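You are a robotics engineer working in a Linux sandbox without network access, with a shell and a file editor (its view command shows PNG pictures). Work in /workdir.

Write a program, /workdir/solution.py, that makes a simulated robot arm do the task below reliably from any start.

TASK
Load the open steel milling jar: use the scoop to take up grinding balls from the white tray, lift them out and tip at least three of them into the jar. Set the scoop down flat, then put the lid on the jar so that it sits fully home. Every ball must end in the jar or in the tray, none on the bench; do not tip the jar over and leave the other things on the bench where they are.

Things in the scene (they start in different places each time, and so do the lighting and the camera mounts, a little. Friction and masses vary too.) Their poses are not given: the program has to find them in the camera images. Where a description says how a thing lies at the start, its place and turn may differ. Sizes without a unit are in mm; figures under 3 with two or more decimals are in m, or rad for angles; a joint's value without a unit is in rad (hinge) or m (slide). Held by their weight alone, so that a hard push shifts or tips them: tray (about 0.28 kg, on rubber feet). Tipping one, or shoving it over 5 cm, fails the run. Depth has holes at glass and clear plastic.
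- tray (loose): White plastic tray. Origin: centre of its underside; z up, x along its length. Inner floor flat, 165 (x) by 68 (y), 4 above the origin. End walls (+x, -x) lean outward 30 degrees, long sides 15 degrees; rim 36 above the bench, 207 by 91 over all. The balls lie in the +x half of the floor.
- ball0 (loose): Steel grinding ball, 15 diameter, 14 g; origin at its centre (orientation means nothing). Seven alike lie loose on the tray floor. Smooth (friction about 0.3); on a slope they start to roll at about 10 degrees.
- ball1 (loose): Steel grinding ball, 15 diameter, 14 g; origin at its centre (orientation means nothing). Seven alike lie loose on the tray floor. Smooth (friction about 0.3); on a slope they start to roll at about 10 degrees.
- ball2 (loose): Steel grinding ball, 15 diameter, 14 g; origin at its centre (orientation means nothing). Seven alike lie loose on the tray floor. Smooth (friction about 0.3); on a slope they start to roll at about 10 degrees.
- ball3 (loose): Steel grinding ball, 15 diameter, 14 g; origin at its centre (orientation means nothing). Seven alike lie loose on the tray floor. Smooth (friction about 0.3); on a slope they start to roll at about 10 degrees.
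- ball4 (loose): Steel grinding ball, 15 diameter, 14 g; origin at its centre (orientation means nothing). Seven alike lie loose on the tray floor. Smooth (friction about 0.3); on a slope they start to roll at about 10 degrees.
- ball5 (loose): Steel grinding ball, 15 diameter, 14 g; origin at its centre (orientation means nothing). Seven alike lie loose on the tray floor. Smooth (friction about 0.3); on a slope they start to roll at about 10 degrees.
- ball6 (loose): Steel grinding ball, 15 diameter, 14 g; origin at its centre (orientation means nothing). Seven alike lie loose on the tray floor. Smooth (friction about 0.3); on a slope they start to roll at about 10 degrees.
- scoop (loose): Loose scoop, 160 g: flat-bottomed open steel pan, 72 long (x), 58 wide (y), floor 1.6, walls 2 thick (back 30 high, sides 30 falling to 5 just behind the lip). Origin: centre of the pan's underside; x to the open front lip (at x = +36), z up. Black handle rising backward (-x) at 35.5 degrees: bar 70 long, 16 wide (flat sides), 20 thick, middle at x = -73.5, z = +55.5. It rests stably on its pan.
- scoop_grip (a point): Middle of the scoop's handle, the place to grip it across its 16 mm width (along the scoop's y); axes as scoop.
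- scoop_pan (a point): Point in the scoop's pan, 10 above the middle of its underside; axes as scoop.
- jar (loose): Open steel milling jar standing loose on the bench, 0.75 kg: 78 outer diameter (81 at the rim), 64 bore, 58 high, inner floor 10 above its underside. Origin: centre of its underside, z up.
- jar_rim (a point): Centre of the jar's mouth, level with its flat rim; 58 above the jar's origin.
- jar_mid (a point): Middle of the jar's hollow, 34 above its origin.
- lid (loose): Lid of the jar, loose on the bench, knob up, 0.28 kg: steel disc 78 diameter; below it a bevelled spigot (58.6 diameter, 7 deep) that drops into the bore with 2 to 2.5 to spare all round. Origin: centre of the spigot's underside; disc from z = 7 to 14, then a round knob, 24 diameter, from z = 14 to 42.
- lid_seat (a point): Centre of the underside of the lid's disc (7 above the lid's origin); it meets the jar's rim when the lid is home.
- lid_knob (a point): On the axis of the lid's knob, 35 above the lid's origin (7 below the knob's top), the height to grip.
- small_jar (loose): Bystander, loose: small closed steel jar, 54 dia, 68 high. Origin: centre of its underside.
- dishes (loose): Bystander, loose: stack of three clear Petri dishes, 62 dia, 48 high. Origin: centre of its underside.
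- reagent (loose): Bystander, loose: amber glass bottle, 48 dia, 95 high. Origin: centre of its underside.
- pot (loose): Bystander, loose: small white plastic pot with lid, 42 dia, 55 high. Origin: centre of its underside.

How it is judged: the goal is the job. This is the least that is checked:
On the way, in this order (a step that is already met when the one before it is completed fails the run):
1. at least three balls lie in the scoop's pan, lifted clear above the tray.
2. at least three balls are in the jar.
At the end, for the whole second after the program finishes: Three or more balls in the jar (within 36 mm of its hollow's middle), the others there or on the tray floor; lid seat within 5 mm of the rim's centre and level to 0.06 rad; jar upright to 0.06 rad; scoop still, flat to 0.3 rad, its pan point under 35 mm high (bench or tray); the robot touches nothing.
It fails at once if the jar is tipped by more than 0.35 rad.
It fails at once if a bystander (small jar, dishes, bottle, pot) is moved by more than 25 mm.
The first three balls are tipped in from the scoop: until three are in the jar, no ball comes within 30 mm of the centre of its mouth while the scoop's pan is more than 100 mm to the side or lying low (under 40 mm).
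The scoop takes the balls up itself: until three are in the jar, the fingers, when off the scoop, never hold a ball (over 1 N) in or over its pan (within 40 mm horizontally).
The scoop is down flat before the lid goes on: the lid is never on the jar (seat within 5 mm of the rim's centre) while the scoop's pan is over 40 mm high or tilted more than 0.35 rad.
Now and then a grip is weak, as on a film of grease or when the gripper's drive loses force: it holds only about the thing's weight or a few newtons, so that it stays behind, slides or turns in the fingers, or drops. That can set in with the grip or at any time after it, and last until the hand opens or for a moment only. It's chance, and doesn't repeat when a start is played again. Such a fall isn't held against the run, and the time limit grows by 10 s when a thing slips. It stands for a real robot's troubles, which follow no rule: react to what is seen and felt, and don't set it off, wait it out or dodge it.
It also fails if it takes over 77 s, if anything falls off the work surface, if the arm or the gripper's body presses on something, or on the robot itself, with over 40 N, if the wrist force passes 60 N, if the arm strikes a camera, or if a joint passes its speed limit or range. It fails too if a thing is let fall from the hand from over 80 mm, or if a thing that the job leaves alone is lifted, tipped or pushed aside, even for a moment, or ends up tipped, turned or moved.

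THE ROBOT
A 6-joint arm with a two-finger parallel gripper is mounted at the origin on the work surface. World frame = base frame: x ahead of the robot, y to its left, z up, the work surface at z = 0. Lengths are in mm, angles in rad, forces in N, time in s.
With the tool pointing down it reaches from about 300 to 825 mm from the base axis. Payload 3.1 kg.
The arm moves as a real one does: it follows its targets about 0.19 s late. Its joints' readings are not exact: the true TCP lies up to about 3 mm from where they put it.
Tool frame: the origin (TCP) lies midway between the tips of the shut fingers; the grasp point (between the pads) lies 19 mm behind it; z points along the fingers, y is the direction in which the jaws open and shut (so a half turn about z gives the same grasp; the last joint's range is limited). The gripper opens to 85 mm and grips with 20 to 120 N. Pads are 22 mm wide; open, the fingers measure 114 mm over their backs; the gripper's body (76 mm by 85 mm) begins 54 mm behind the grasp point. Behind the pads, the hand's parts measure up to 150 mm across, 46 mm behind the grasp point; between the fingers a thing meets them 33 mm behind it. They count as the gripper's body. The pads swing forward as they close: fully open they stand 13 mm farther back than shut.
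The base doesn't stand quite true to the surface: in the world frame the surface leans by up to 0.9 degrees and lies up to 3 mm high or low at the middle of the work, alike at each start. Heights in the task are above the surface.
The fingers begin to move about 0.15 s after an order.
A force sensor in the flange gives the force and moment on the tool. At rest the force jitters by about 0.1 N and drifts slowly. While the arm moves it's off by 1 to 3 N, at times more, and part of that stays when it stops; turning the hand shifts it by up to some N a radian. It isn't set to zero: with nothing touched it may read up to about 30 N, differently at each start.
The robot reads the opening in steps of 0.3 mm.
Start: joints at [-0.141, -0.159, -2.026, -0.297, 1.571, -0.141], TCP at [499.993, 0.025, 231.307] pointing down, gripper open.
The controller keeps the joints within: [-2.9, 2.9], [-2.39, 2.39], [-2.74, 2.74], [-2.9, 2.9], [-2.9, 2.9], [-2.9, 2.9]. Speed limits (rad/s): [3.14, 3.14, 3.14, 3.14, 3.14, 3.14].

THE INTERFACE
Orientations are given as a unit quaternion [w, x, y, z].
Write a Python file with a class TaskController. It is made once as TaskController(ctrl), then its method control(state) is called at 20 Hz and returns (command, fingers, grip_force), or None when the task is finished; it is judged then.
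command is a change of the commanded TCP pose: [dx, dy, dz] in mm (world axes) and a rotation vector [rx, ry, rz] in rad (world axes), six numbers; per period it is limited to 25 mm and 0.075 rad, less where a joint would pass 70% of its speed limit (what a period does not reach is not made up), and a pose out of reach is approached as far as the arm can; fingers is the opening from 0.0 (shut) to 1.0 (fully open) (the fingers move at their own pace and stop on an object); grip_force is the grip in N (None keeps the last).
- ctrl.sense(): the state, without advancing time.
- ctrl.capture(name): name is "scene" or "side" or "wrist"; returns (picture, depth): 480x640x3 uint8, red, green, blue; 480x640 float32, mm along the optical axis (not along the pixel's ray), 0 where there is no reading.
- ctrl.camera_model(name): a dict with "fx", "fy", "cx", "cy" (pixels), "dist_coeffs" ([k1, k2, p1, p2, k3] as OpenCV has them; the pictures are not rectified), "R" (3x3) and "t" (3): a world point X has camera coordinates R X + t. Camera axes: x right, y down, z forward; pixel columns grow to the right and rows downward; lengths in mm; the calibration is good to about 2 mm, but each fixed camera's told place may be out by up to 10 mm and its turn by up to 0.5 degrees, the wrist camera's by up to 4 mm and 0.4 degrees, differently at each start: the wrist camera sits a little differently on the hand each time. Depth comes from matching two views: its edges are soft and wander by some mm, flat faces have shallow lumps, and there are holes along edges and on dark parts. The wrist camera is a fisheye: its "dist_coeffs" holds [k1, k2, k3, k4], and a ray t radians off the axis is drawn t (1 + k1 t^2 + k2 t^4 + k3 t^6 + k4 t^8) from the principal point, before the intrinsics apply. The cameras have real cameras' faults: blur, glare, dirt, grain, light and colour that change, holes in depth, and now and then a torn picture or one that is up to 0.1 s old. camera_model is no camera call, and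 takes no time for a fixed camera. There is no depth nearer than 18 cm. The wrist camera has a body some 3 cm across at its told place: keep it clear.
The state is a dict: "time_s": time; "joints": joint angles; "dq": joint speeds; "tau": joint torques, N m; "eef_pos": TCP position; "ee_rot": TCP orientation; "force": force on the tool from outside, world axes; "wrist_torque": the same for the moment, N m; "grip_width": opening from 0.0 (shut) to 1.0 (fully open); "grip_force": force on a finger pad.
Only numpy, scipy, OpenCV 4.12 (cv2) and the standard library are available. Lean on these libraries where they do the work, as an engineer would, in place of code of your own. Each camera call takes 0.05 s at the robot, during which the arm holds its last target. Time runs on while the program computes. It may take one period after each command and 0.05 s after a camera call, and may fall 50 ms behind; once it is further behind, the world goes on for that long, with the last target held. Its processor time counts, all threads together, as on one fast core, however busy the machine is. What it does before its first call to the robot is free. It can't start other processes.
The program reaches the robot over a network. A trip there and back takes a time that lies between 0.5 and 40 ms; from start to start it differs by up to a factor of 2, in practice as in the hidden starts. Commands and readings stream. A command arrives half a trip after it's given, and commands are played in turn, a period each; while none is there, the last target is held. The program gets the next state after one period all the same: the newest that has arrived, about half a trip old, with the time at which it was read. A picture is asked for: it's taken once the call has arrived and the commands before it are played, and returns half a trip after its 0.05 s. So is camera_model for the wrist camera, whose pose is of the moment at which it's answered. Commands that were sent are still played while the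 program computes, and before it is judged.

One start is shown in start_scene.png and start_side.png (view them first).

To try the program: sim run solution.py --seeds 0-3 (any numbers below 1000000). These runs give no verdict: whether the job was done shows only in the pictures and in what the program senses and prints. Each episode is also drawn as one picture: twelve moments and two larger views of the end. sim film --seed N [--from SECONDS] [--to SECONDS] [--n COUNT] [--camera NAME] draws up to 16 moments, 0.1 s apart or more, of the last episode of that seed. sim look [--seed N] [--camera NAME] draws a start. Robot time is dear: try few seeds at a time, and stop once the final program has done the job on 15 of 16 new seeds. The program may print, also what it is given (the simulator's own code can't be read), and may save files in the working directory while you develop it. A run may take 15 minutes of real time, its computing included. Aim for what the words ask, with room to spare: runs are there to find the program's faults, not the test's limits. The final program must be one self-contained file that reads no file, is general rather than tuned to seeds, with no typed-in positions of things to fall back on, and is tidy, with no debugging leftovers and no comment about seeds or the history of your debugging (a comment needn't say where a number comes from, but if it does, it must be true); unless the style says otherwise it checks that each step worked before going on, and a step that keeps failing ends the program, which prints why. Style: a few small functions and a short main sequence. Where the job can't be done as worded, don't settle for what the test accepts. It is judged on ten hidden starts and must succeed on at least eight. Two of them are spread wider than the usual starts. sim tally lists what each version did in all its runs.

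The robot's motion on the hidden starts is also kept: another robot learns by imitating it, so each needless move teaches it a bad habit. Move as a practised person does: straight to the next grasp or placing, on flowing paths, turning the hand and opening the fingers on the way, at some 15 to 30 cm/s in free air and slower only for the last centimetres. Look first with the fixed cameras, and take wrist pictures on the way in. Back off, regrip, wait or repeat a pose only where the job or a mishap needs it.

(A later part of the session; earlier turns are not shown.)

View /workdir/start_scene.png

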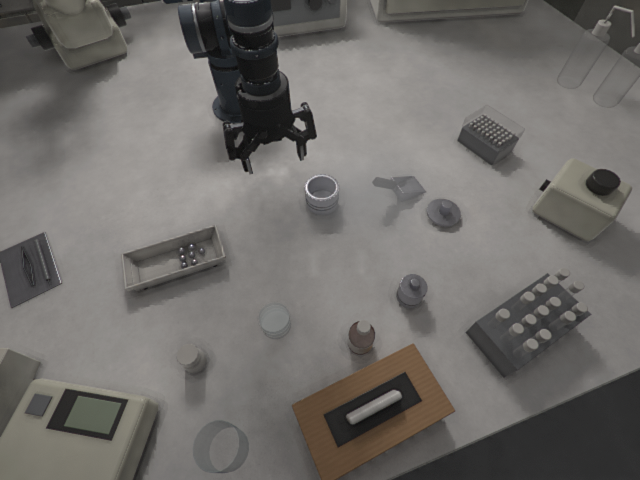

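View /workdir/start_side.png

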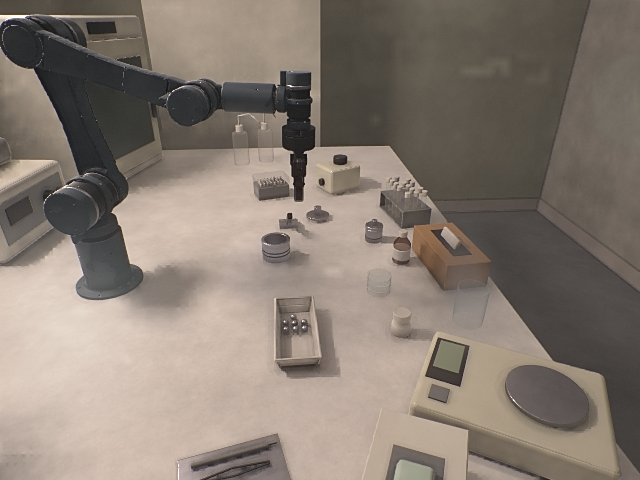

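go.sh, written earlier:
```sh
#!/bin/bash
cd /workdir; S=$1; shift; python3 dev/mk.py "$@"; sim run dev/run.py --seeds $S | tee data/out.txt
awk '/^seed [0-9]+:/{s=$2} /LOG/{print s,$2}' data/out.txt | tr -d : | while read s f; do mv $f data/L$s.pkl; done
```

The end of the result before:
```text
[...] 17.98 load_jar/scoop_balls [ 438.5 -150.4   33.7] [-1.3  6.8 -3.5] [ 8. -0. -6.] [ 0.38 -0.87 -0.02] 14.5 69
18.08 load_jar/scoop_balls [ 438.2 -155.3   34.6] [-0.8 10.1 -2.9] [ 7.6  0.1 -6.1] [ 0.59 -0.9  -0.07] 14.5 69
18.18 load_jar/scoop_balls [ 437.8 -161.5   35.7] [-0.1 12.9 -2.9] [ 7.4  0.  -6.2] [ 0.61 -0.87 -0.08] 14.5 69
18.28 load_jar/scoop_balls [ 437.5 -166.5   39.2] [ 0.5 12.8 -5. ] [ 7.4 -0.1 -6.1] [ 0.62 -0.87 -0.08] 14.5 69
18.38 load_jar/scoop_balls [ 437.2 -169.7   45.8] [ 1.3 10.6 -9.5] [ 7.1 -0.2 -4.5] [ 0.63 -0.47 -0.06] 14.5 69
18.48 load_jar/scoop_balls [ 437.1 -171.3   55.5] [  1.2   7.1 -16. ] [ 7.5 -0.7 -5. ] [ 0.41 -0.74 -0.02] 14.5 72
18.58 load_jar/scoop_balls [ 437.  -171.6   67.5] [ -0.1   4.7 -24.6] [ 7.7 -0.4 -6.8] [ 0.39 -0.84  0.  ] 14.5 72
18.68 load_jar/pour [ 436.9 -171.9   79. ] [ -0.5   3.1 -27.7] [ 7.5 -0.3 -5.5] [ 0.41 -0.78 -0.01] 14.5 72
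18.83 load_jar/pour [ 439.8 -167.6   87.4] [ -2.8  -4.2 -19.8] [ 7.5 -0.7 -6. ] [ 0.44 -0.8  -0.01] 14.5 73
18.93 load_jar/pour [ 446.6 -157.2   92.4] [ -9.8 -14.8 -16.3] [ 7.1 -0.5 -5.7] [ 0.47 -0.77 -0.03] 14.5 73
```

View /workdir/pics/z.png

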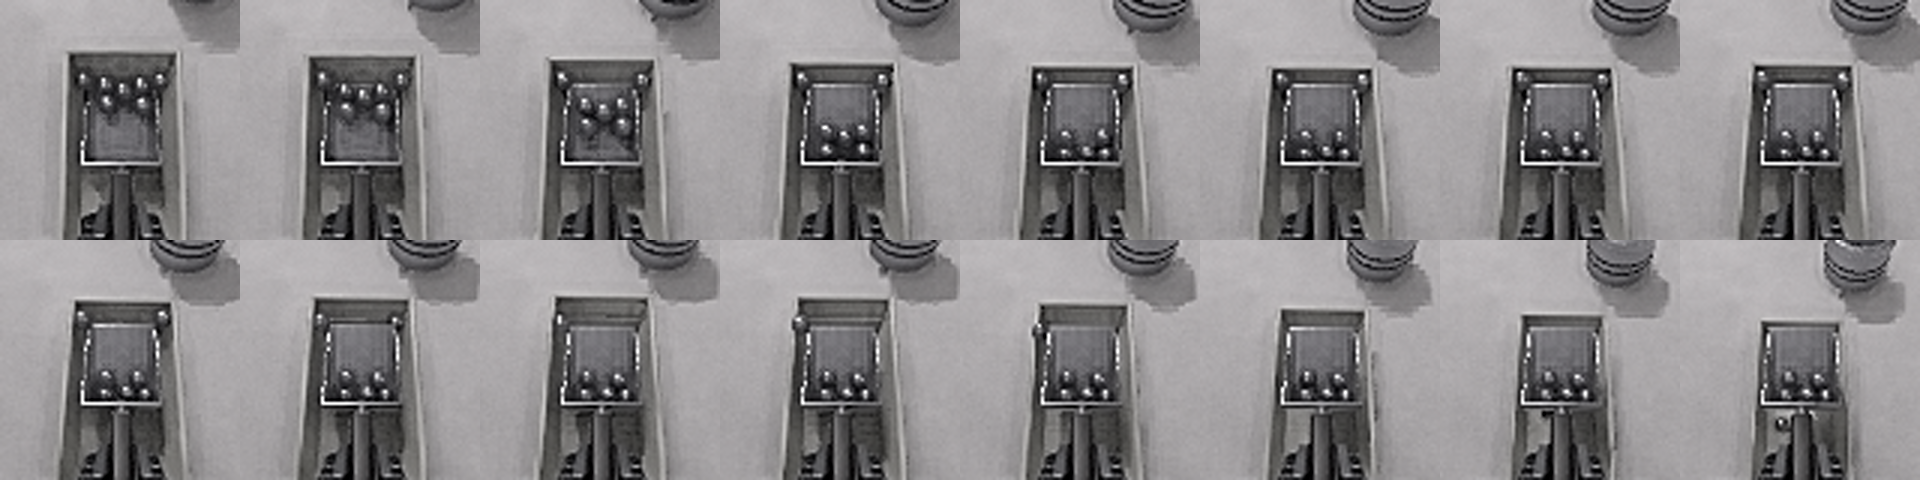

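```bash
cd /workdir && cat -n solution.py | sed -n 1,460p
```

```bash
cd /workdir && cat -n solution.py | sed -n 460,900p; cat dev/go.sh; cat dev/zoom.py
```

```text
     1	"""Scoop grinding balls from the tray into the milling jar, then put the lid on.
     2	
     3	Things are found by matching their shapes to depth pictures. Poses are 4x4 matrices, lengths
     4	mm, angles rad. Whatever moves the robot is a generator that yields one command per period.
     5	"""
     6	from collections import deque
     7	
     8	import cv2
     9	import numpy as np
    10	from scipy import fft, ndimage
    11	from scipy.optimize import least_squares
    12	from scipy.spatial.transform import Rotation
    13	
    14	DEG = np.pi / 180
    15	PERIOD = 0.05
    16	inv, norm = np.linalg.inv, np.linalg.norm
    17	
    18	
    19	class Mishap(Exception):
    20	    """A step did not work."""
    21	
    22	
    23	# ------------------------------------------------------------------ poses
    24	
    25	def pose(p=(0, 0, 0), yaw=0.0, pitch=0.0, roll=0.0):
    26	    T = np.eye(4)
    27	    T[:3, :3], T[:3, 3] = Rotation.from_euler("ZYX", [yaw, pitch, roll]).as_matrix(), p
    28	    return T
    29	
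    30	
    31	def to_pose(v):
    32	    T = np.eye(4)
    33	    T[:3, :3], T[:3, 3] = Rotation.from_rotvec(v[3:]).as_matrix(), v[:3]
    34	    return T
    35	
    36	
    37	def to_vector(T):
    38	    return np.r_[T[:3, 3], Rotation.from_matrix(T[:3, :3]).as_rotvec()]
    39	
    40	
    41	def change(A, B):
    42	    """Shift and rotation vector, in world axes, that take A to B."""
    43	    return np.r_[B[:3, 3] - A[:3, 3], to_vector(B @ inv(A))[3:]]
    44	
    45	
    46	def changed(T, v):
    47	    result = to_pose(v) @ T
    48	    result[:3, 3] = T[:3, 3] + v[:3]
    49	    return result
    50	
    51	
    52	def between(A, B, count):
    53	    """Evenly spaced poses after A, ending at B."""
    54	    v = change(A, B)
    55	    return [changed(A, v * i / count) for i in range(1, count + 1)]
    56	
    57	
    58	def local(T, points):
    59	    return (points - T[:3, 3]) @ T[:3, :3]
    60	
    61	
    62	def around(T, points, reach):
    63	    return points[(abs(points - T[:3, 3]) < reach).all(1)]
    64	
    65	
    66	def distance(A, B):
    67	    return norm(A[:2, 3] - B[:2, 3])
    68	
    69	
    70	def heading(T):
    71	    return np.arctan2(T[1, 0], T[0, 0])
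    72	
    73	
    74	def headed(T, yaw):
    75	    return T @ pose(yaw=yaw - heading(T))
    76	
    77	
    78	def raised(T, dz):
    79	    return pose((0, 0, dz)) @ T
    80	
    81	
    82	def at_height(T, z):
    83	    return raised(T, z - T[2, 3])
    84	
    85	
    86	# ------------------------------------------------------------------ the things
    87	
    88	DOWN = pose(roll=np.pi)
    89	HANDLE = pose((-73.5, 0, 55.5), pitch=35.5 * DEG)
    90	LIP = pose((36, 0, 0))
    91	SEAT = pose((0, 0, 51))  # the lid, home on the jar
    92	# The hand leans back on the scoop: that keeps the pan far enough from the wrist camera for depth.
    93	GRIPS = {"scoop": pose(HANDLE[:3, 3], pitch=-20 * DEG) @ DOWN @ pose((0, 0, 9)),
    94	         "lid": pose((0, 0, 19)) @ DOWN}
    95	
    96	# Footprints with a margin, as (back, front, half width); PAN and SCOOP are about the lip.
    97	PAN, SCOOP, DISC, TRAY = (-115, 20, 48), (-160, 28, 56), (-56, 56, 56), (-116, 116, 56)
    98	FINGERS, KNUCKLES = (-24, 24, 48), (-44, 44, 80)
    99	
   100	
   101	def solid(*sides):
   102	    """Signed distance to a convex solid, given the distances to its sides."""
   103	    d = np.array(sides)
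   104	    return norm(np.maximum(d, 0), axis=0) + np.minimum(d.max(0), 0)
   105	
   106	
   107	def jar_shape(p):
   108	    r, z = np.hypot(p[:, 0], p[:, 1]), p[:, 2]
   109	    return np.minimum.reduce([solid(abs(r - 35.5) - 3.5, abs(z - 29) - 29),
   110	                              solid(abs(r - 36.25) - 4.25, abs(z - 55) - 3),
   111	                              solid(r - 39, abs(z - 5) - 5)])
   112	
   113	
   114	def lid_shape(p):
   115	    r, z = np.hypot(p[:, 0], p[:, 1]), p[:, 2]
   116	    return np.minimum(solid(r - 39, abs(z - 10.5) - 3.5), solid(r - 12, abs(z - 28) - 14))
   117	
   118	
   119	def tray_shape(p):
   120	    x, y, z = abs(p[:, 0]), abs(p[:, 1]), p[:, 2]
   121	    wall = np.maximum((x - 82.5) * np.cos(30 * DEG) - (z - 4) * np.sin(30 * DEG),
   122	                      (y - 34) * np.cos(15 * DEG) - (z - 4) * np.sin(15 * DEG))
   123	    return np.minimum(solid(abs(wall - 1.25) - 1.25, abs(z - 18) - 18),
   124	                      solid(wall - 2.5, abs(z - 2) - 2))
   125	
   126	
   127	def scoop_shape(p):
   128	    x, y, z = p[:, 0], abs(p[:, 1]), p[:, 2]
   129	    h = local(HANDLE, p)
   130	    top = np.maximum(z - 30, 0.94 * (z - 5 + 0.37 * (x - 34)))
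   131	    return np.minimum.reduce([solid(abs(x) - 36, y - 29, abs(z - 0.8) - 0.8),
   132	                              solid(abs(x + 35) - 1, y - 29, abs(z - 15) - 15),
   133	                              solid(abs(x) - 36, abs(y - 28) - 1, -z, top),
   134	                              solid(abs(h[:, 0]) - 35, y - 8, abs(h[:, 2]) - 10)])
   135	
   136	
   137	SHAPES = {"tray": tray_shape, "jar": jar_shape, "lid": lid_shape, "scoop": scoop_shape}
   138	HEADINGS = {"tray": np.arange(0, 180, 6) * DEG, "scoop": np.arange(0, 360, 10) * DEG,
   139	            "jar": [0.0], "lid": [0.0]}
   140	FLOORS = {"tray": 4.5, "jar": 10.0, "scoop": 1.6}
   141	
   142	
   143	def inside(name, p, margin):
   144	    """Whether points lie over the part of a thing's floor where a ball's centre can be."""
   145	    x, y = p[..., 0], p[..., 1]
   146	    if name == "jar":
   147	        return np.hypot(x, y) < 26.5 + margin
   148	    middle, length, width = (0, 81, 30) if name == "tray" else (3, 33, 22)
   149	    return (abs(x - middle) < length + margin) & (abs(y) < width + margin)
   150	
   151	
   152	def gaps(name, p):
   153	    """Distances from a thing's surface; infinite for points that may be balls lying in it."""
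   154	    gap = abs(SHAPES[name](p))
   155	    if name in FLOORS:
   156	        gap[inside(name, p, 3) & (abs(p[:, 2] - FLOORS[name] - 10.5) < 6.5) & (gap > 2)] = np.inf
   157	    return gap
   158	
   159	
   160	# ------------------------------------------------------------------ perception
   161	
   162	CELL, CORNER, GRID = 4.0, np.array([180.0, -576.0]), (180, 288)
   163	
   164	
   165	def cells(points):
   166	    index = np.round((points[:, :2] - CORNER) / CELL).astype(int)
   167	    return tuple(np.clip(index, 0, np.subtract(GRID, 1)).T)
   168	
   169	
   170	def under(T, footprint):
   171	    """The map's cells under a footprint placed at T."""
   172	    back, front, side = footprint
   173	    x, y = np.mgrid[back:front + 1:CELL / 2, -side:side + 1:CELL / 2].reshape(2, -1)
   174	    cos, sin = np.cos(heading(T)), np.sin(heading(T))
   175	    return cells(T[:2, 3] + np.c_[cos * x - sin * y, sin * x + cos * y])
   176	
   177	
   178	def height_map(*views):
   179	    """Greatest height in each cell of the bench, from the first view that shows it, else NaN."""
   180	    merged = np.full(GRID, np.nan)
   181	    for view in views:
   182	        heights, low = np.full(GRID, np.nan), abs(view.above - 50) < 70
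   183	        np.fmax.at(heights, cells(view.points[low]), view.above[low])
   184	        merged = np.where(np.isnan(merged), heights, merged)
   185	    return merged
   186	
   187	
   188	def templates(name):
   189	    """Spectra of a thing's own height map at each of its headings."""
   190	    grid = np.moveaxis(np.mgrid[-120:121:2.0, -120:121:2.0, 0:90:2.0], 0, -1)
   191	    filled = SHAPES[name](grid.reshape(-1, 3)).reshape(grid.shape[:3]) < 1
   192	    top, spectra = (filled * grid[..., 2]).max(2), []
   193	    for yaw in HEADINGS[name]:
   194	        t = ndimage.maximum_filter(ndimage.rotate(top, yaw / DEG, reshape=False, order=0), 2)[::2, ::2]
   195	        region, t = ndimage.binary_dilation(t > 0, iterations=3), ndimage.gaussian_filter(t, 1)
   196	        kernel = np.zeros((3, *GRID), np.float32)
   197	        kernel[:, :61, :61] = np.array([region, -2 * t, t * t]) / (t * t).sum()
   198	        spectra.append(np.conj(fft.rfft2(np.roll(kernel, (-30, -30), (1, 2)))))
   199	    return np.array(spectra)
   200	
   201	
   202	def candidates(name, spectra, heights):
   203	    """The three poses at which the height map differs least from the templates."""
   204	    seen = np.isfinite(heights).astype(float)
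   205	    h = ndimage.gaussian_filter(np.nan_to_num(heights), 1) / (ndimage.gaussian_filter(seen, 1) + 1e-6)
   206	    terms = np.array([seen * h * h, seen * h, 0.6 + 0.4 * seen], np.float32)
   207	    costs = fft.irfft2((spectra * fft.rfft2(terms)).sum(1), GRID)
   208	    best, found = costs.min(0), []
   209	    for _ in range(3):
   210	        i, j = np.unravel_index(best.argmin(), GRID)
   211	        best[max(i - 10, 0):i + 10, max(j - 10, 0):j + 10] = np.inf
   212	        found.append(pose((*(CORNER + CELL * np.array([i, j])), 0), HEADINGS[name][costs[:, i, j].argmin()]))
   213	    return found
   214	
   215	
   216	def thinned(points, count):
   217	    return points[::max(1, len(points) // count)]
   218	
   219	
   220	def nudge(name, T, points, eye):
   221	    """Slide T by up to 9 mm, to where the points lie on faces that can be seen from the eye."""
   222	    p = local(T, thinned(around(T, points, 130), 3000))
   223	    p = thinned(p[gaps(name, p) < 10], 200)
   224	    if len(p) < 50:
   225	        return T
   226	    sight = local(T, eye) - p
   227	    sight /= norm(sight, axis=1, keepdims=True)
   228	    shifts = np.mgrid[-9:10:3, -9:10:3, 0:1].reshape(3, -1).T
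   229	    probes = p + np.multiply.outer([0, 6, 12], sight) - shifts[:, None, None]
   230	    deepest = SHAPES[name](probes.reshape(-1, 3)).reshape(probes.shape[:3]).min(1)
   231	    return T @ pose(shifts[np.minimum(abs(deepest), 3).sum(1).argmin()])
   232	
   233	
   234	def fit(name, T, points, free, scales=(2.5, 1.0)):
   235	    """Move T along its `free` axes (0-2 shifts, 3-5 turns) to put the shape on the points.
   236	
   237	    Returns the pose and the share of the points around the shape that lie on it.
   238	    """
   239	    points = thinned(around(T, points, 130), 5000)
   240	    axes = np.diag([1, 1, 1, 0.02, 0.02, 0.02])[free]
   241	    for scale in scales:
   242	        near = thinned(points[gaps(name, local(T, points)) < 3 * scale + 1], 700)
   243	        if len(near) < 100:
   244	            return T, 0.0
   245	        found = least_squares(lambda v: SHAPES[name](local(T @ to_pose(v @ axes), near)),
   246	                              np.zeros(len(free)), loss="cauchy", f_scale=scale, ftol=1e-3, max_nfev=10)
   247	        T = T @ to_pose(found.x @ axes)
   248	    gap = gaps(name, local(T, points))
   249	    return T, (gap < 2).sum() / max((gap < 10).sum(), 100)
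   250	
   251	
   252	def ball_centres(points, floor, allowed):
   253	    """Centres of the ball-shaped domes on a floor, among the places that `allowed` accepts."""
   254	    centres = []
   255	    if len(points):
   256	        corner = points[:, :2].min(0)
   257	        index = np.round(points[:, :2] - corner).astype(int)
   258	        sums = np.zeros((*(index.max(0) + 1), 2), np.float32)
   259	        np.add.at(sums, tuple(index.T), np.c_[points[:, 2] - floor, np.ones(len(points))])
   260	        sums = cv2.GaussianBlur(sums, (0, 0), 2.0)
   261	        height = sums[..., 0] / (sums[..., 1] + 0.02)
   262	        tops = points[points[:, 2] > floor + 10, :2]
   263	        for peak in np.argwhere((height > 10) & (height == ndimage.maximum_filter(height, 7))):
   264	            centre = np.r_[corner + peak, floor + 7.5]
   265	            for _ in range(3):
   266	                near = tops[norm(tops - centre[:2], axis=1) < 7]
   267	                centre[:2] = near.mean(0) if len(near) else centre[:2]
   268	            cap = norm(points[norm(points[:, :2] - centre[:2], axis=1) < 5] - centre, axis=1)
   269	            if (len(cap) > 7 and np.mean(abs(cap - 7.5) < 2.5) > 0.7 and allowed(centre)
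   270	                    and all(norm(centre - other) > 10 for other in centres)):
   271	                centres.append(centre)
   272	    return np.reshape(centres, (-1, 3))
   273	
   274	
   275	def bench_frame(points):
   276	    """The world frame, leaned and lifted onto the work surface."""
   277	    p = points[::40]
   278	    p = p[(abs(p[:, 2]) < 25) & (p[:, 0] > 200) & (np.hypot(p[:, 0], p[:, 1]) < 825)]
   279	    A, plane = np.c_[p[:, :2], np.ones(len(p))], np.array([0, 0, np.median(p[:, 2])])
   280	    for tolerance in (10, 5, 3, 2):
   281	        on = abs(p[:, 2] - A @ plane) < tolerance
   282	        plane = np.linalg.lstsq(A[on], p[on, 2], rcond=None)[0]
   283	    return pose((0, 0, plane[2]), pitch=-plane[0], roll=plane[1])
   284	
   285	
   286	def pixel_rays(model, fisheye):
   287	    K = np.array([[model["fx"], 0, model["cx"]], [0, model["fy"], model["cy"]], [0, 0, 1]])
   288	    pixels = np.dstack(np.meshgrid(np.arange(640.0), np.arange(480.0))).reshape(-1, 1, 2)
   289	    undistort = cv2.fisheye.undistortPoints if fisheye else cv2.undistortPoints
   290	    rays = undistort(pixels, K, np.array(model["dist_coeffs"], float))[:, 0]
   291	    return np.c_[rays, np.ones(len(rays))]
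   292	
   293	
   294	class View:
   295	    """One depth picture as world points, with the work surface that it shows."""
   296	
   297	    def __init__(self, points, eye, hand):
   298	        self.points, self.eye, self.hand = points, eye, hand
   299	        self.bench = bench_frame(points)
   300	        self.above = (points - self.bench[:3, 3]) @ self.bench[:3, 2]
   301	        self.things = points[self.above > 3]
   302	
   303	    def on_bench(self, T):
   304	        return self.bench @ pose((*local(self.bench, T[:3, 3])[:2], 0), heading(T))
   305	
   306	    def standing(self, name, T):
   307	        """Fit a thing that stands on the bench near T."""
   308	        T = nudge(name, self.on_bench(T), self.things, self.eye)
   309	        return fit(name, T, self.things, [0, 1] + [5] * (len(HEADINGS[name]) > 1))
   310	
   311	    def lying(self, name, T):
   312	        """Fit a scoop or lid that may rest on something; one that has toppled does not count."""
   313	        T, share = fit(name, T, self.things, [0, 1, 2, 3, 4] + [5] * (name == "scoop"), (8.0, 3.0, 1.0))
   314	        return T, share * (T[2, 2] > np.cos(35 * DEG) and -8 < T[2, 3] < 75)
   315	
   316	    def erase(self, name, T):
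   317	        """Take a thing out of the picture, so that what lies in or on it stands out."""
   318	        near = np.flatnonzero((self.above > 3) & (abs(self.points - T[:3, 3]) < 115).all(1))
   319	        self.above[near[gaps(name, local(T, self.points[near])) < 3]] = 0
   320	        self.things = self.points[self.above > 3]
   321	
   322	    def balls(self, name, T):
   323	        """Centres, in the thing's own frame, of the balls that lie in it."""
   324	        floor, p = FLOORS[name], local(T, around(T, self.points, 95))
   325	        p = p[(abs(p[:, 2] - floor - 7) < 9.5) & inside(name, p, 4)]
   326	        p = p[(p[:, 2] < floor + 3) | (SHAPES[name](p) > 2)]
   327	        return ball_centres(p, floor, lambda centre: inside(name, centre, 0))
   328	
   329	    def strays(self, bare, things):
   330	        """Centres of the balls that lie where the bench was `bare`, outside the given things."""
   331	        p = self.points[abs(self.above - 13) < 4]
   332	        p = p[bare[cells(p)]]
   333	        for name, T in things.items():
   334	            gap = gaps(name, local(T, p))
   335	            p = p[(gap > 4) & np.isfinite(gap)]
   336	        counts = np.zeros(GRID)
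   337	        np.add.at(counts, cells(p), 1)
   338	        likely = ndimage.uniform_filter(counts, 3) > 1
   339	        near = ndimage.maximum_filter(likely, 9)[cells(self.points)]
   340	        p = np.c_[self.points[near, :2], self.above[near]]
   341	
   342	        def stands_alone(centre):
   343	            r = norm(p[:, :2] - centre[:2], axis=1)
   344	            top, skirt = p[r < 4, 2], p[abs(r - 12) < 2, 2]
   345	            return (likely[cells(centre[None])][0] and (abs(top - 14) < 3).sum() > 0.75 * len(top)
   346	                    and (skirt < 6).sum() > 0.25 * len(skirt))
   347	
   348	        return list(ball_centres(p[p[:, 2] < 20], 0, stands_alone))
   349	
   350	
   351	# ------------------------------------------------------------------ the robot
   352	
   353	class Robot:
   354	    """Cameras, fingers, and smooth motion of `tool`, a frame fixed to the hand."""
   355	
   356	    START = pose((499.993, 0.025, 231.307)) @ DOWN
   357	    NEUTRAL = pose(yaw=40 * DEG) @ DOWN
   358	
   359	    def __init__(self, ctrl):
   360	        self.ctrl, self.state = ctrl, None
   361	        self.rays, self.mount, self.mount_error = {}, None, np.eye(4)
   362	        self.opening, self.grip = 85.0, 60.0
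   363	        self.holding, self.supported, self.tool = None, False, np.eye(4)
   364	        self.forces = deque(maxlen=16)
   365	        self.target = self.START
   366	        self.replan(self.START)
   367	
   368	    def hand(self):
   369	        T = pose(self.state["eef_pos"])
   370	        T[:3, :3] = Rotation.from_quat(self.state["ee_rot"], scalar_first=True).as_matrix()
   371	        return T
   372	
   373	    def width(self):
   374	        return 85 * self.state["grip_width"]
   375	
   376	    def ahead(self):
   377	        """Where the path planned so far leaves the tool."""
   378	        return self.planned @ self.tool
   379	
   380	    def jolt(self, periods):
   381	        """The force on the tool over the last periods, less what it had been before."""
   382	        forces = np.array(self.forces)
   383	        return np.median(forces[-periods:], 0) - np.median(forces, 0)
   384	
   385	    def look(self, camera="wrist"):
   386	        """A view; the first one from the wrist must be taken at rest."""
   387	        model = self.ctrl.camera_model(camera)
   388	        depth = self.ctrl.capture(camera)[1].ravel()
   389	        if camera not in self.rays:
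   390	            self.rays[camera] = pixel_rays(model, fisheye=camera == "wrist")
   391	        T, hand = pose(model["t"]), None
   392	        T[:3, :3] = model["R"]
   393	        if camera == "wrist":
   394	            if self.mount is None:
   395	                self.mount = T @ self.hand()
   396	            hand = inv(T) @ self.mount
   397	            T = self.mount @ self.mount_error @ inv(hand)
   398	        seen = depth > 0
   399	        return View(local(T, self.rays[camera][seen] * depth[seen, None]), inv(T)[:3, 3], hand)
   400	
   401	    def replan(self, hand):
   402	        """Drop what is left of the path and go on from this hand pose."""
   403	        self.planned = hand
   404	        self.recent = deque([change(self.NEUTRAL, hand)] * 7, maxlen=7)
   405	
   406	    def step(self, hand):
   407	        """One period: command the running mean of the planned poses, which rounds the corners."""
   408	        self.planned = hand
   409	        self.recent.append(change(self.NEUTRAL, hand))
   410	        command = change(self.target, changed(self.NEUTRAL, np.mean(self.recent, 0)))
   411	        command /= max(1, norm(command[:3]) / 20, norm(command[3:]) / 0.072)
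   412	        self.target = changed(self.target, command)
   413	        yield command, self.opening / 85, self.grip
   414	        self.forces.append(self.state["force"])
   415	        weak = self.width() < 7 or self.state["grip_force"] < 0.45 * self.grip
   416	        if self.holding and weak and not self.supported:
   417	            self.replan(at_height(self.target, self.hand()[2, 3]))
   418	            raise Mishap(f"the {self.holding} slipped in the fingers")
   419	
   420	    def wait(self, seconds):
   421	        for _ in range(round(seconds / PERIOD)):
   422	            yield from self.step(self.planned)
   423	
   424	    def path(self, goal, speed, turn=1.3):
   425	        v = change(self.ahead(), goal)
   426	        count = int(np.ceil(max(norm(v[:3]) / speed, norm(v[3:]) / turn) / PERIOD))
   427	        return [T @ inv(self.tool) for T in between(self.ahead(), goal, count)]
   428	
   429	    def move(self, *goals, speed=260, turn=1.3, limit=8):
   430	        """Take the tool through the goals; the next move flows on from this one."""
   431	        for goal in goals:
   432	            for hand in self.path(goal, speed, turn):
   433	                yield from self.step(hand)
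   434	                jolt = self.jolt(3)
   435	                if max(norm(jolt[:2]), jolt[2]) > limit:
   436	                    self.replan(self.hand())
   437	                    raise Mishap("the hand ran into something")
   438	
   439	    def sink(self, goal, seconds):
   440	        """Go down for long enough that the sideways motion has died away."""
   441	        yield from self.move(goal, speed=max(abs(self.ahead()[2, 3] - goal[2, 3]) / seconds, 20))
   442	
   443	    def touch(self, goal, speed=22, force=2.5, linger=8):
   444	        """Lower the tool towards the goal until it meets something; tells whether it did."""
   445	        for hand in self.path(goal, speed) + [goal @ inv(self.tool)] * linger:
   446	            yield from self.step(hand)
   447	            if self.jolt(1)[2] > force:
   448	                self.replan(at_height(self.planned, self.hand()[2, 3] + 1.1))
   449	                return True
   450	        return False
   451	
   452	    def grasp(self, name, width, force):
   453	        yield from self.wait(0.25)
   454	        self.opening, self.grip = 0.0, force
   455	        for _ in range(14):
   456	            yield from self.wait(PERIOD)
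   457	            if self.state["grip_force"] > 0.6 * force:
   458	                break
   459	        if abs(self.width() - width) > 6:
   460	            raise Mishap(f"the fingers missed the {name}")
```

```text
   460	            raise Mishap(f"the fingers missed the {name}")
   461	        self.holding = name
   462	
   463	    def release(self, opening):
   464	        self.holding, self.supported, self.tool, self.opening = None, False, np.eye(4), opening
   465	        yield from self.wait(0.15)
   466	        self.forces.clear()
   467	
   468	
   469	# ------------------------------------------------------------------ the job
   470	
   471	def landing(balls):
   472	    """Place along the tray and pitch (degrees) at which the lip comes down behind most balls."""
   473	    def merit(choice):
   474	        x, pitch = choice
   475	        behind = x - balls[:, 0]
   476	        struck = (behind > -12) & (behind < 80) & ((behind - 6) * np.tan(pitch * DEG) < 16)
   477	        return (behind < 0).sum() - 10 * struck.sum()
   478	
   479	    return max([(-4, 6), (-16, 20), (-30, 30), (-45, 38), (8, 20), (22, 20), (36, 20), (50, 20)], key=merit)
   480	
   481	
   482	class TaskController:
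   483	    def __init__(self, ctrl):
   484	        self.robot = Robot(ctrl)
   485	        self.spectra = {name: templates(name) for name in SHAPES}
   486	        self.at, self.askew = {}, dict.fromkeys(SHAPES, False)  # poses; whether not flat on the bench
   487	        self.heights = self.bare = None
   488	        self.in_tray, self.on_bench, self.in_pan, self.in_jar = None, [], 0, 0
   489	        self.scoop_down = True
   490	        self.loaded = False  # balls are on their way in the pan
   491	        self.spilt = False  # balls may lie on the bench
   492	        self.lost = True  # a thing's place is not known
   493	        self.commands = self.run()
   494	
   495	    def control(self, state):
   496	        self.robot.state = state
   497	        return next(self.commands, None)
   498	
   499	    def run(self):
   500	        """Do what is left of the job; after a mishap, take stock and go on from there."""
   501	        for attempt in range(7):
   502	            try:
   503	                if attempt:
   504	                    yield from self.recover()
   505	                else:
   506	                    self.survey()
   507	                if self.in_jar < 3 or not self.scoop_down:
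   508	                    yield from self.pick_scoop()
   509	                    yield from self.load_jar()
   510	                    yield from self.put_scoop_down()
   511	                yield from self.gather_strays()
   512	                if not self.lid_is_home():
   513	                    yield from self.pick_lid()
   514	                    yield from self.put_lid_on()
   515	                print(f"Done: {self.in_jar} balls counted into the jar, lid home.")
   516	                return
   517	            except Mishap as mishap:
   518	                print(f"At {self.robot.state['time_s']:.1f} s {mishap}.")
   519	        print("Stopped: the mishaps above keep the job from being done.")
   520	
   521	    # ---- looking
   522	
   523	    def survey(self):
   524	        """Find every thing, and map how high the bench is built up."""
   525	        scene, wrist = self.robot.look("scene"), self.robot.look()
   526	        heights = height_map(wrist, scene)
   527	        glass = ndimage.binary_opening(np.isnan(heights), np.ones((4, 4)))
   528	        self.heights = ndimage.median_filter(np.where(glass, 50, np.nan_to_num(heights)), 3)
   529	        for name in ("tray", "jar"):
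   530	            if self.bare is None:
   531	                self.find(name, heights, wrist, scene)
   532	            else:
   533	                T, share = wrist.standing(name, self.at[name])
   534	                self.at[name] = T if share > 0.75 else self.at[name]
   535	            wrist.erase(name, self.at[name])
   536	        heights = height_map(wrist, scene)
   537	        for name in ("lid", "scoop"):
   538	            self.find(name, heights, wrist, scene)
   539	        if self.bare is None:
   540	            self.bare = np.pad(self.heights[1:-1, 1:-1] < 8, 1)
   541	            for name, footprint in (("scoop", (-116, 44, 40)), ("lid", DISC), ("jar", DISC), ("tray", TRAY)):
   542	                self.bare[under(self.at[name], footprint)] = True
   543	            if wrist.balls("tray", self.at["tray"])[:, 0].sum() < 0:
   544	                self.at["tray"] = self.at["tray"] @ pose(yaw=np.pi)
   545	        self.in_tray, self.lost = wrist.balls("tray", self.at["tray"]), False
   546	        return wrist
   547	
   548	    def find(self, name, heights, wrist, scene=None):
   549	        """Search the whole bench for a thing."""
   550	        guesses = candidates(name, self.spectra[name], heights)
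   551	        methods = [(wrist.standing, 0.75)]
   552	        if name in self.at and name in GRIPS:
   553	            guesses += [self.at[name]] + [self.at["jar"] @ SEAT] * (name == "lid")
   554	            methods += [(wrist.lying, 0.7)]
   555	        if name == "tray":
   556	            guesses = guesses[:1]  # the runners-up are the same tray, shifted along its length
   557	        for method, least in methods + ([(scene.standing, 0.48)] if scene else []):
   558	            T, share = max((method(name, T) for T in guesses), key=lambda found: found[1])
   559	            if share > least:
   560	                self.at[name], self.askew[name] = T, method == wrist.lying
   561	                return
   562	        self.lost = True
   563	        raise Mishap(f"the {name} was not to be seen upright")
   564	
   565	    def relocate(self, name, tolerance=12):
   566	        """Measure a thing again from close by. A picture may be late, so a surprise needs another."""
   567	        for _ in range(3):
   568	            old, view = self.at[name], self.robot.look()
   569	            T, share = (view.lying if self.askew[name] else view.standing)(name, old)
   570	            if share > 0.55:
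   571	                self.at[name] = T
   572	                if (distance(T, old) < tolerance and abs(T[2, 3] - old[2, 3]) < 4
   573	                        and norm(T[:3, 2] - old[:3, 2]) < 0.016):
   574	                    break
   575	        if share <= 0.55:
   576	            self.lost = True
   577	            raise Mishap(f"the {name} was not where it had been")
   578	        return view
   579	
   580	    def pan_in_place(self, view):
   581	        """Whether the pan's floor is seen where the fingers should be holding it."""
   582	        T = view.hand @ self.robot.tool @ inv(LIP)
   583	        p = local(T, around(T, view.things, 60))
   584	        return (inside("scoop", p, 0) & (abs(p[:, 2] - FLOORS["scoop"]) < 3)).sum() > 500
   585	
   586	    def check_pan(self, view):
   587	        """Make sure that the scoop sits in the fingers as before, and count its balls."""
   588	        if not self.pan_in_place(view):
   589	            raise Mishap("the scoop turned in the fingers")
   590	        self.in_pan = len(view.balls("scoop", view.hand @ self.robot.tool @ inv(LIP)))
   591	
   592	    def lid_is_home(self):
   593	        lid = inv(self.at["jar"] @ SEAT) @ self.at["lid"]
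   594	        return norm(lid[:2, 3]) < 8 and abs(lid[2, 3]) < 2.5 and lid[2, 2] > np.cos(0.04)
   595	
   596	    # ---- getting about
   597	
   598	    def tallest(self, frames, footprint):
   599	        return max(self.heights[under(T, footprint)].max() for T in frames)
   600	
   601	    def carry(self, goal, footprint, margin=20, lowest=0):
   602	        """Take the tool up, and over what stands in the way, to above the goal."""
   603	        start = self.robot.ahead()
   604	        z = max(self.tallest([start, *between(start, goal, 16)], footprint) + margin, lowest)
   605	        yield from self.robot.move(at_height(start, max(z, start[2, 3])), at_height(goal, z))
   606	
   607	    def approach(self, grip):
   608	        """Bring the open hand over a grip, as low as the wrist camera still sees the thing."""
   609	        robot = self.robot
   610	        if distance(robot.ahead(), grip) < 15:
   611	            yield from robot.move(raised(grip, 55), speed=150)
   612	            yield from robot.wait(0.4)
   613	        else:
   614	            yield from self.carry(grip, FINGERS, lowest=grip[2, 3] + 83)
   615	            yield from robot.sink(raised(grip, 28), 0.65)
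   616	
   617	    def descend_on(self, name, grip):
   618	        """Lower the open hand onto the scoop or lid; `grip` gives the hand's pose for the thing's."""
   619	        robot = self.robot
   620	        retry = distance(robot.ahead(), grip(self.at[name])) < 15
   621	        yield from self.approach(grip(self.at[name]))
   622	        if retry:
   623	            view = robot.look()
   624	            self.find(name, height_map(view), view)
   625	        else:
   626	            self.relocate(name)
   627	        if distance(robot.ahead(), grip(self.at[name])) > 12:
   628	            yield from self.approach(grip(self.at[name]))
   629	            self.relocate(name)
   630	        yield from robot.move(grip(self.at[name]), speed=95)
   631	
   632	    def free_place(self, footprint, keep_free=()):
   633	        """The nearest pose for the tool on clear bench, by preference towards the lid."""
   634	        now, jar = self.robot.ahead(), self.at["jar"]
   635	        taken = self.heights > 10
   636	        for T in keep_free:
   637	            taken[under(T, FINGERS)] = True
   638	        spots = now[:2, 3] + np.mgrid[-300:301:20, -300:301:20].reshape(2, -1).T
   639	        detours = 2 * norm(spots - now[:2, 3], axis=1) + norm(spots - self.at["lid"][:2, 3], axis=1)
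   640	        for spot in spots[np.argsort(detours)]:
   641	            if not taken[cells(spot[None])]:
   642	                T = headed(jar @ pose((*local(jar, np.r_[spot, 0])[:2], 0)), heading(now))
   643	                reach = norm((T @ inv(self.robot.tool))[:2, 3])
   644	                if 400 < reach < 700 and not taken[under(T, footprint)].any():
   645	                    return T
   646	        raise Mishap("there was no free place on the bench")
   647	
   648	    # ---- the scoop
   649	
   650	    def pick_scoop(self):
   651	        robot, grip = self.robot, GRIPS["scoop"]
   652	        if not -110 * DEG < heading(self.at["scoop"]) < 160 * DEG:
   653	            raise Mishap("the scoop lay turned beyond the wrist's range")
   654	        robot.opening, self.scoop_down = 42, False
   655	        yield from self.descend_on("scoop", lambda T: T @ grip)
   656	        yield from robot.grasp("scoop", 16, 70)
   657	        robot.tool = inv(grip) @ LIP
   658	        yield from robot.move(raised(robot.ahead(), 15), speed=100)
   659	        yield from robot.move(raised(robot.ahead(), 60), speed=200)
   660	        view = robot.look()
   661	        T, share = fit("scoop", view.hand @ inv(grip), view.things, [0, 1, 2, 4])
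   662	        offset = to_vector(grip @ inv(view.hand) @ T)
   663	        if share < 0.6 or abs(offset[4]) > 0.15 or norm(offset[:3]) > 12:
   664	            raise Mishap("the scoop did not come up with the hand")
   665	        if not self.askew["scoop"]:
   666	            self.heights[under(self.at["scoop"], (-116, 44, 36))] = 0
   667	        # The fingers centre the handle, so a sideways offset is the camera's own.
   668	        robot.tool = inv(view.hand) @ T @ LIP
   669	        robot.mount_error[1, 3] += robot.tool[1, 3]
   670	        robot.tool[1, 3] = 0
   671	        self.in_pan = len(view.balls("scoop", T))
   672	        self.loaded = self.in_pan > 0
   673	
   674	    def load_jar(self):
   675	        for _ in range(4):
   676	            if self.in_pan + self.in_jar < 3:
   677	                yield from self.scoop_balls()
   678	            if self.in_pan and self.in_pan + self.in_jar >= 3:
   679	                yield from self.pour()
   680	            if self.in_jar >= 3:
   681	                return
   682	        self.spilt = True
   683	        raise Mishap("the scoop kept taking up too few balls")
   684	
   685	    def scoop_balls(self):
   686	        """Land the lip behind the balls, run it under them at the end wall, tilt back and lift."""
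   687	        robot = self.robot
   688	
   689	        def lip(x, z, pitch):
   690	            return self.at["tray"] @ pose((x, 0, FLOORS["tray"] + z), pitch=pitch * DEG)
   691	
   692	        if self.in_tray is None:
   693	            yield from self.carry(lip(-95, 0, -12), PAN, lowest=110)
   694	            yield from robot.wait(0.5)
   695	            self.in_tray = self.relocate("tray").balls("tray", self.at["tray"])
   696	        x, pitch = landing(self.in_tray)
   697	        yield from self.carry(lip(x, 0, pitch), PAN, lowest=100)
   698	        yield from robot.sink(lip(x, 35, pitch), 0.55)
   699	        self.check_pan(self.relocate("tray"))
   700	        yield from robot.move(lip(x, 7, pitch), speed=80)
   701	        touched = yield from robot.touch(lip(x, -7, pitch), force=2)
   702	        z = local(lip(x, 0, 0), robot.ahead()[:3, 3])[2]
   703	        if not touched or z > 6:
   704	            raise Mishap("the scoop did not meet the tray's floor")
   705	        self.loaded, self.in_tray = True, None
   706	        yield from robot.move(lip(66, z, 6), speed=90, turn=0.5, limit=20)
   707	        yield from robot.move(lip(85, z, 4), speed=50, limit=20)
   708	        # The lip follows the wall up until the pan is steep enough for the last row to roll in.
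   709	        yield from robot.move(lip(85.5, z + 1, 2), turn=0.3, limit=20)
   710	        yield from robot.move(lip(95, z + 22, -16), turn=0.5, limit=20)
   711	        yield from robot.wait(0.2)
   712	        # Drawing back drops any ball that rides between the pan and the tray's corner.
   713	        yield from robot.move(lip(70, 26, -16), speed=70, limit=20)
   714	        yield from robot.move(lip(68, 80, -14), speed=130, limit=20)
   715	        self.check_pan(robot.look())
   716	
   717	    def pour(self):
   718	        """Tip the pan about its lip, held just over the near half of the jar's mouth."""
   719	        robot = self.robot
   720	
   721	        def lip(yaw, z, pitch):
   722	            return headed(self.at["jar"], yaw) @ pose((-14, 0, 58 + z), pitch=pitch * DEG)
   723	
   724	        yaws = heading(robot.ahead()) + np.array([0, -10, 10, -20, 20, -30, -40, -50]) * DEG
   725	        yaw = min(yaws, key=lambda a: max(self.tallest([lip(a, 0, 0)], PAN), 63))
   726	        yield from self.carry(lip(yaw, 0, -14), PAN, margin=35, lowest=93)
   727	        yield from robot.move(lip(yaw, 16, 0), speed=60, turn=0.5)
   728	        self.check_pan(self.relocate("jar"))
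   729	        load, robot.supported = self.in_pan, True  # a lip that sags now comes to rest on the rim
   730	        yield from robot.move(lip(yaw, 7, 7), speed=50, turn=0.6)
   731	        for pitch in (26, 40):
   732	            yield from robot.move(lip(yaw, 6, pitch), turn=0.33)
   733	            yield from robot.wait(0.55)
   734	            view = self.relocate("jar")
   735	            self.check_pan(view)
   736	            if not self.in_pan:
   737	                break
   738	        else:
   739	            raise Mishap("balls stayed in the scoop")
   740	        # The pan and the jar's wall hide some balls: what left the pan and is not on the bench is in.
   741	        seen, self.on_bench = len(view.balls("jar", self.at["jar"])), view.strays(self.bare, self.at)
   742	        if seen:
   743	            self.in_jar = max(seen, self.in_jar + load - len(self.on_bench))
   744	        self.spilt |= bool(self.on_bench)
   745	        self.loaded = robot.supported = False
   746	
   747	    def put_scoop_down(self):
   748	        robot = self.robot
   749	        goal = self.free_place(SCOOP, keep_free=between(self.at["lid"], self.at["jar"], 12))
   750	        yield from self.carry(goal, PAN, lowest=70)
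   751	        yield from robot.move(raised(goal, 25), speed=150)
   752	        self.check_pan(robot.look())
   753	        yield from robot.move(raised(goal, 5), speed=80)
   754	        touched = yield from robot.touch(raised(goal, -8))
   755	        if not touched or robot.ahead()[2, 3] > goal[2, 3] + 7:
   756	            raise Mishap("the scoop did not meet the bench")
   757	        yield from self.let_go_of_scoop(goal)
   758	        self.scoop_down = True
   759	
   760	    def let_go_of_scoop(self, lip):
   761	        self.at["scoop"], self.askew["scoop"] = lip @ inv(LIP), False
   762	        self.heights[under(self.at["scoop"], (-40, 36, 30))] = 30
   763	        self.heights[under(self.at["scoop"], (-112, -40, 12))] = 85
   764	        yield from self.robot.release(42)
   765	
   766	    # ---- the lid
   767	
   768	    def pick_lid(self):
   769	        robot, grip = self.robot, GRIPS["lid"]
   770	        yaws = heading(robot.ahead()) + np.array([0, -20, 20, -40, 40, -60, -80]) * DEG
   771	        yaw = min(yaws, key=lambda a: max(self.tallest([headed(self.at["lid"], a)], KNUCKLES),
   772	                                          self.at["lid"][2, 3] + 70))
   773	        robot.opening = 44
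   774	        yield from self.descend_on("lid", lambda T: headed(T, yaw) @ grip)
   775	        yield from robot.grasp("lid", 22, 40)
   776	        robot.tool = inv(robot.hand()) @ headed(self.at["lid"], yaw)
   777	        robot.tool[1, 3] = 0
   778	        yield from robot.move(raised(robot.ahead(), 15), speed=100)
   779	        if not self.askew["lid"]:
   780	            self.heights[under(self.at["lid"], (-42, 42, 42))] = 0
   781	
   782	    def put_lid_on(self):
   783	        robot = self.robot
   784	        yaw = heading(robot.ahead())
   785	
   786	        def seat(z):
   787	            return raised(headed(self.at["jar"], yaw) @ SEAT, z)
   788	
   789	        yield from self.carry(seat(0), DISC, lowest=seat(45)[2, 3])
   790	        yield from robot.sink(seat(28), 0.55)
   791	        self.relocate("jar", tolerance=2)
   792	        robot.supported = True  # a lid that slips now drops into place
   793	        if not (yield from robot.touch(seat(10), speed=50, force=4, linger=0)):
   794	            yield from robot.touch(seat(-6))
   795	        yield from robot.release(46)
   796	        self.at["lid"], self.askew["lid"], self.lost = seat(0), True, True
   797	        yield from robot.move(raised(robot.ahead(), 70), speed=200)
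   798	        yield from robot.wait(0.35)
   799	        view = robot.look()
   800	        self.at["jar"] = view.on_bench(self.at["jar"])
   801	        self.at["lid"], share = view.lying("lid", seat(0))
   802	        self.lost = share < 0.6
   803	        if self.lost or not self.lid_is_home():
   804	            raise Mishap("the lid was not home")
   805	
   806	    # ---- mishaps
   807	
   808	    def recover(self):
   809	        """Put down what the hand holds, and look again at what may have changed."""
   810	        robot = self.robot
   811	        held, robot.holding = robot.holding, None
   812	        self.spilt |= self.loaded
   813	        name = "lid" if self.in_jar >= 3 and self.scoop_down else "scoop"
   814	        if held == name and robot.width() > 7:
   815	            grip = self.at[name] @ GRIPS[name]
   816	            if distance(robot.hand(), grip) > 15 or robot.hand()[2, 3] - grip[2, 3] > 25:
   817	                yield from self.lay_scoop_down() if name == "scoop" else self.lay_lid_down()
   818	        yield from robot.release(44)
   819	        if self.lost or self.spilt or distance(robot.hand(), self.at[name] @ GRIPS[name]) > 15:
   820	            yield from self.look_down_from(Robot.START)
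   821	            view = self.survey()
   822	            self.loaded, self.scoop_down = False, not self.askew["scoop"]
   823	            if self.spilt:
   824	                yield from self.take_stock(view)
   825	                if len(self.in_tray) + self.in_pan + self.in_jar < 4:
   826	                    yield from self.gather_strays()
   827	
   828	    def lay_scoop_down(self):
   829	        """Rest the lip, which may hang low, on the bench and swing the handle down behind it."""
   830	        robot = self.robot
   831	        goal = self.free_place((-160, 80, 56))
   832	        arc = [goal @ pose((x, 0, z), pitch=pitch * DEG)
   833	               for x, z, pitch in ((70, 100, -12), (30, 80, -12), (8, 45, -10), (0, 8, 0))]
   834	        yield from self.carry(arc[0], PAN, margin=100)
   835	        if robot.width() < 7:
   836	            self.lost = True
   837	            return
   838	        if not self.pan_in_place(robot.look()):
   839	            robot.grip = 20  # lets the bench turn it flat
   840	        yield from robot.move(*arc, speed=90, limit=25)
   841	        yield from robot.touch(raised(goal, 1), force=8)
   842	        yield from self.let_go_of_scoop(goal)
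   843	
   844	    def lay_lid_down(self):
   845	        robot = self.robot
   846	        goal = self.free_place(DISC)
   847	        yield from self.carry(goal, DISC, margin=30)
   848	        yield from robot.move(raised(goal, 45), speed=150)
   849	        if robot.width() > 7:
   850	            yield from robot.touch(raised(goal, -8), speed=35)
   851	        self.at["lid"], self.askew["lid"] = goal, False
   852	
   853	    def look_down_from(self, hand):
   854	        robot = self.robot
   855	        yield from robot.move(at_height(robot.ahead(), max(robot.ahead()[2, 3], 140)), hand, limit=20)
   856	        yield from robot.wait(0.5)
   857	
   858	    def count_balls(self, view):
   859	        """Note where the balls are; returns how many of the seven are not accounted for."""
   860	        self.in_tray = view.balls("tray", self.at["tray"])
   861	        self.in_pan = len(view.balls("scoop", self.at["scoop"]))
   862	        self.in_jar = max(self.in_jar, len(view.balls("jar", self.at["jar"])))
   863	        self.on_bench += [ball for ball in view.strays(self.bare, self.at)
   864	                          if all(norm(ball - other) > 10 for other in self.on_bench)]
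   865	        return 7 - len(self.in_tray) - self.in_pan - self.in_jar - len(self.on_bench)
   866	
   867	    def take_stock(self, view=None):
   868	        """Count the balls, from above the jar unless the given view shows them all."""
   869	        self.on_bench = []
   870	        if view is None or self.count_balls(view) > 0:
   871	            x, y = self.at["jar"][:2, 3]
   872	            yield from self.look_down_from(pose((max(x - 75, 380), y + 15, 230)) @ DOWN)
   873	            hidden = self.count_balls(self.robot.look())
   874	            if self.in_jar >= 2:
   875	                self.in_jar += max(hidden, 0)
   876	        self.spilt = bool(self.on_bench) or self.in_jar < 3 and self.in_pan + len(self.in_tray) < 7
   877	
   878	    def gather_strays(self):
   879	        """Put the balls that fell on the bench back in the tray."""
   880	        for _ in range(4):
   881	            if not self.spilt:
   882	                return
   883	            while self.on_bench:
   884	                ball = min(self.on_bench, key=lambda ball: self.ball_grip(ball)[0])
   885	                self.on_bench = [other for other in self.on_bench if other is not ball]
   886	                yield from self.return_ball(ball)
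   887	            yield from self.take_stock()
   888	            if not self.on_bench:
   889	                return
   890	        raise Mishap("balls were still on the bench")
   891	
   892	    def ball_grip(self, ball):
   893	        """How crowded the roomiest grip on a ball is, and that grip."""
   894	        tray, now = self.at["tray"], heading(self.robot.ahead())
   895	        spot = tray @ pose((*local(tray, ball)[:2], 3.5))
   896	
   897	        def rated(yaw, offset):
   898	            T = headed(spot, yaw) @ pose((offset, 0, 0))
   899	            fingers = self.heights[under(T, (-14, 14, 26))]
   900	            return (fingers.mean() + max(fingers.max(), 20) / 4 + max(self.tallest([T], KNUCKLES), 65) / 4
#!/bin/bash
cd /workdir; S=$1; shift; python3 dev/mk.py "$@"; sim run dev/run.py --seeds $S | tee data/out.txt
awk '/^seed [0-9]+:/{s=$2} /LOG/{print s,$2}' data/out.txt | tr -d : | while read s f; do mv $f data/L$s.pkl; done
import cv2,sys,numpy as np
im=cv2.imread(sys.argv[1]); T=[cv2.resize(im[r*225+55:r*225+135,c*300+110:c*300+190],None,fx=3,fy=3,interpolation=cv2.INTER_CUBIC) for r in range(im.shape[0]//225) for c in range(4)]
cv2.imwrite('pics/z.png',np.vstack([np.hstack(T[i:i+8]) for i in range(0,len(T),8)]))
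```

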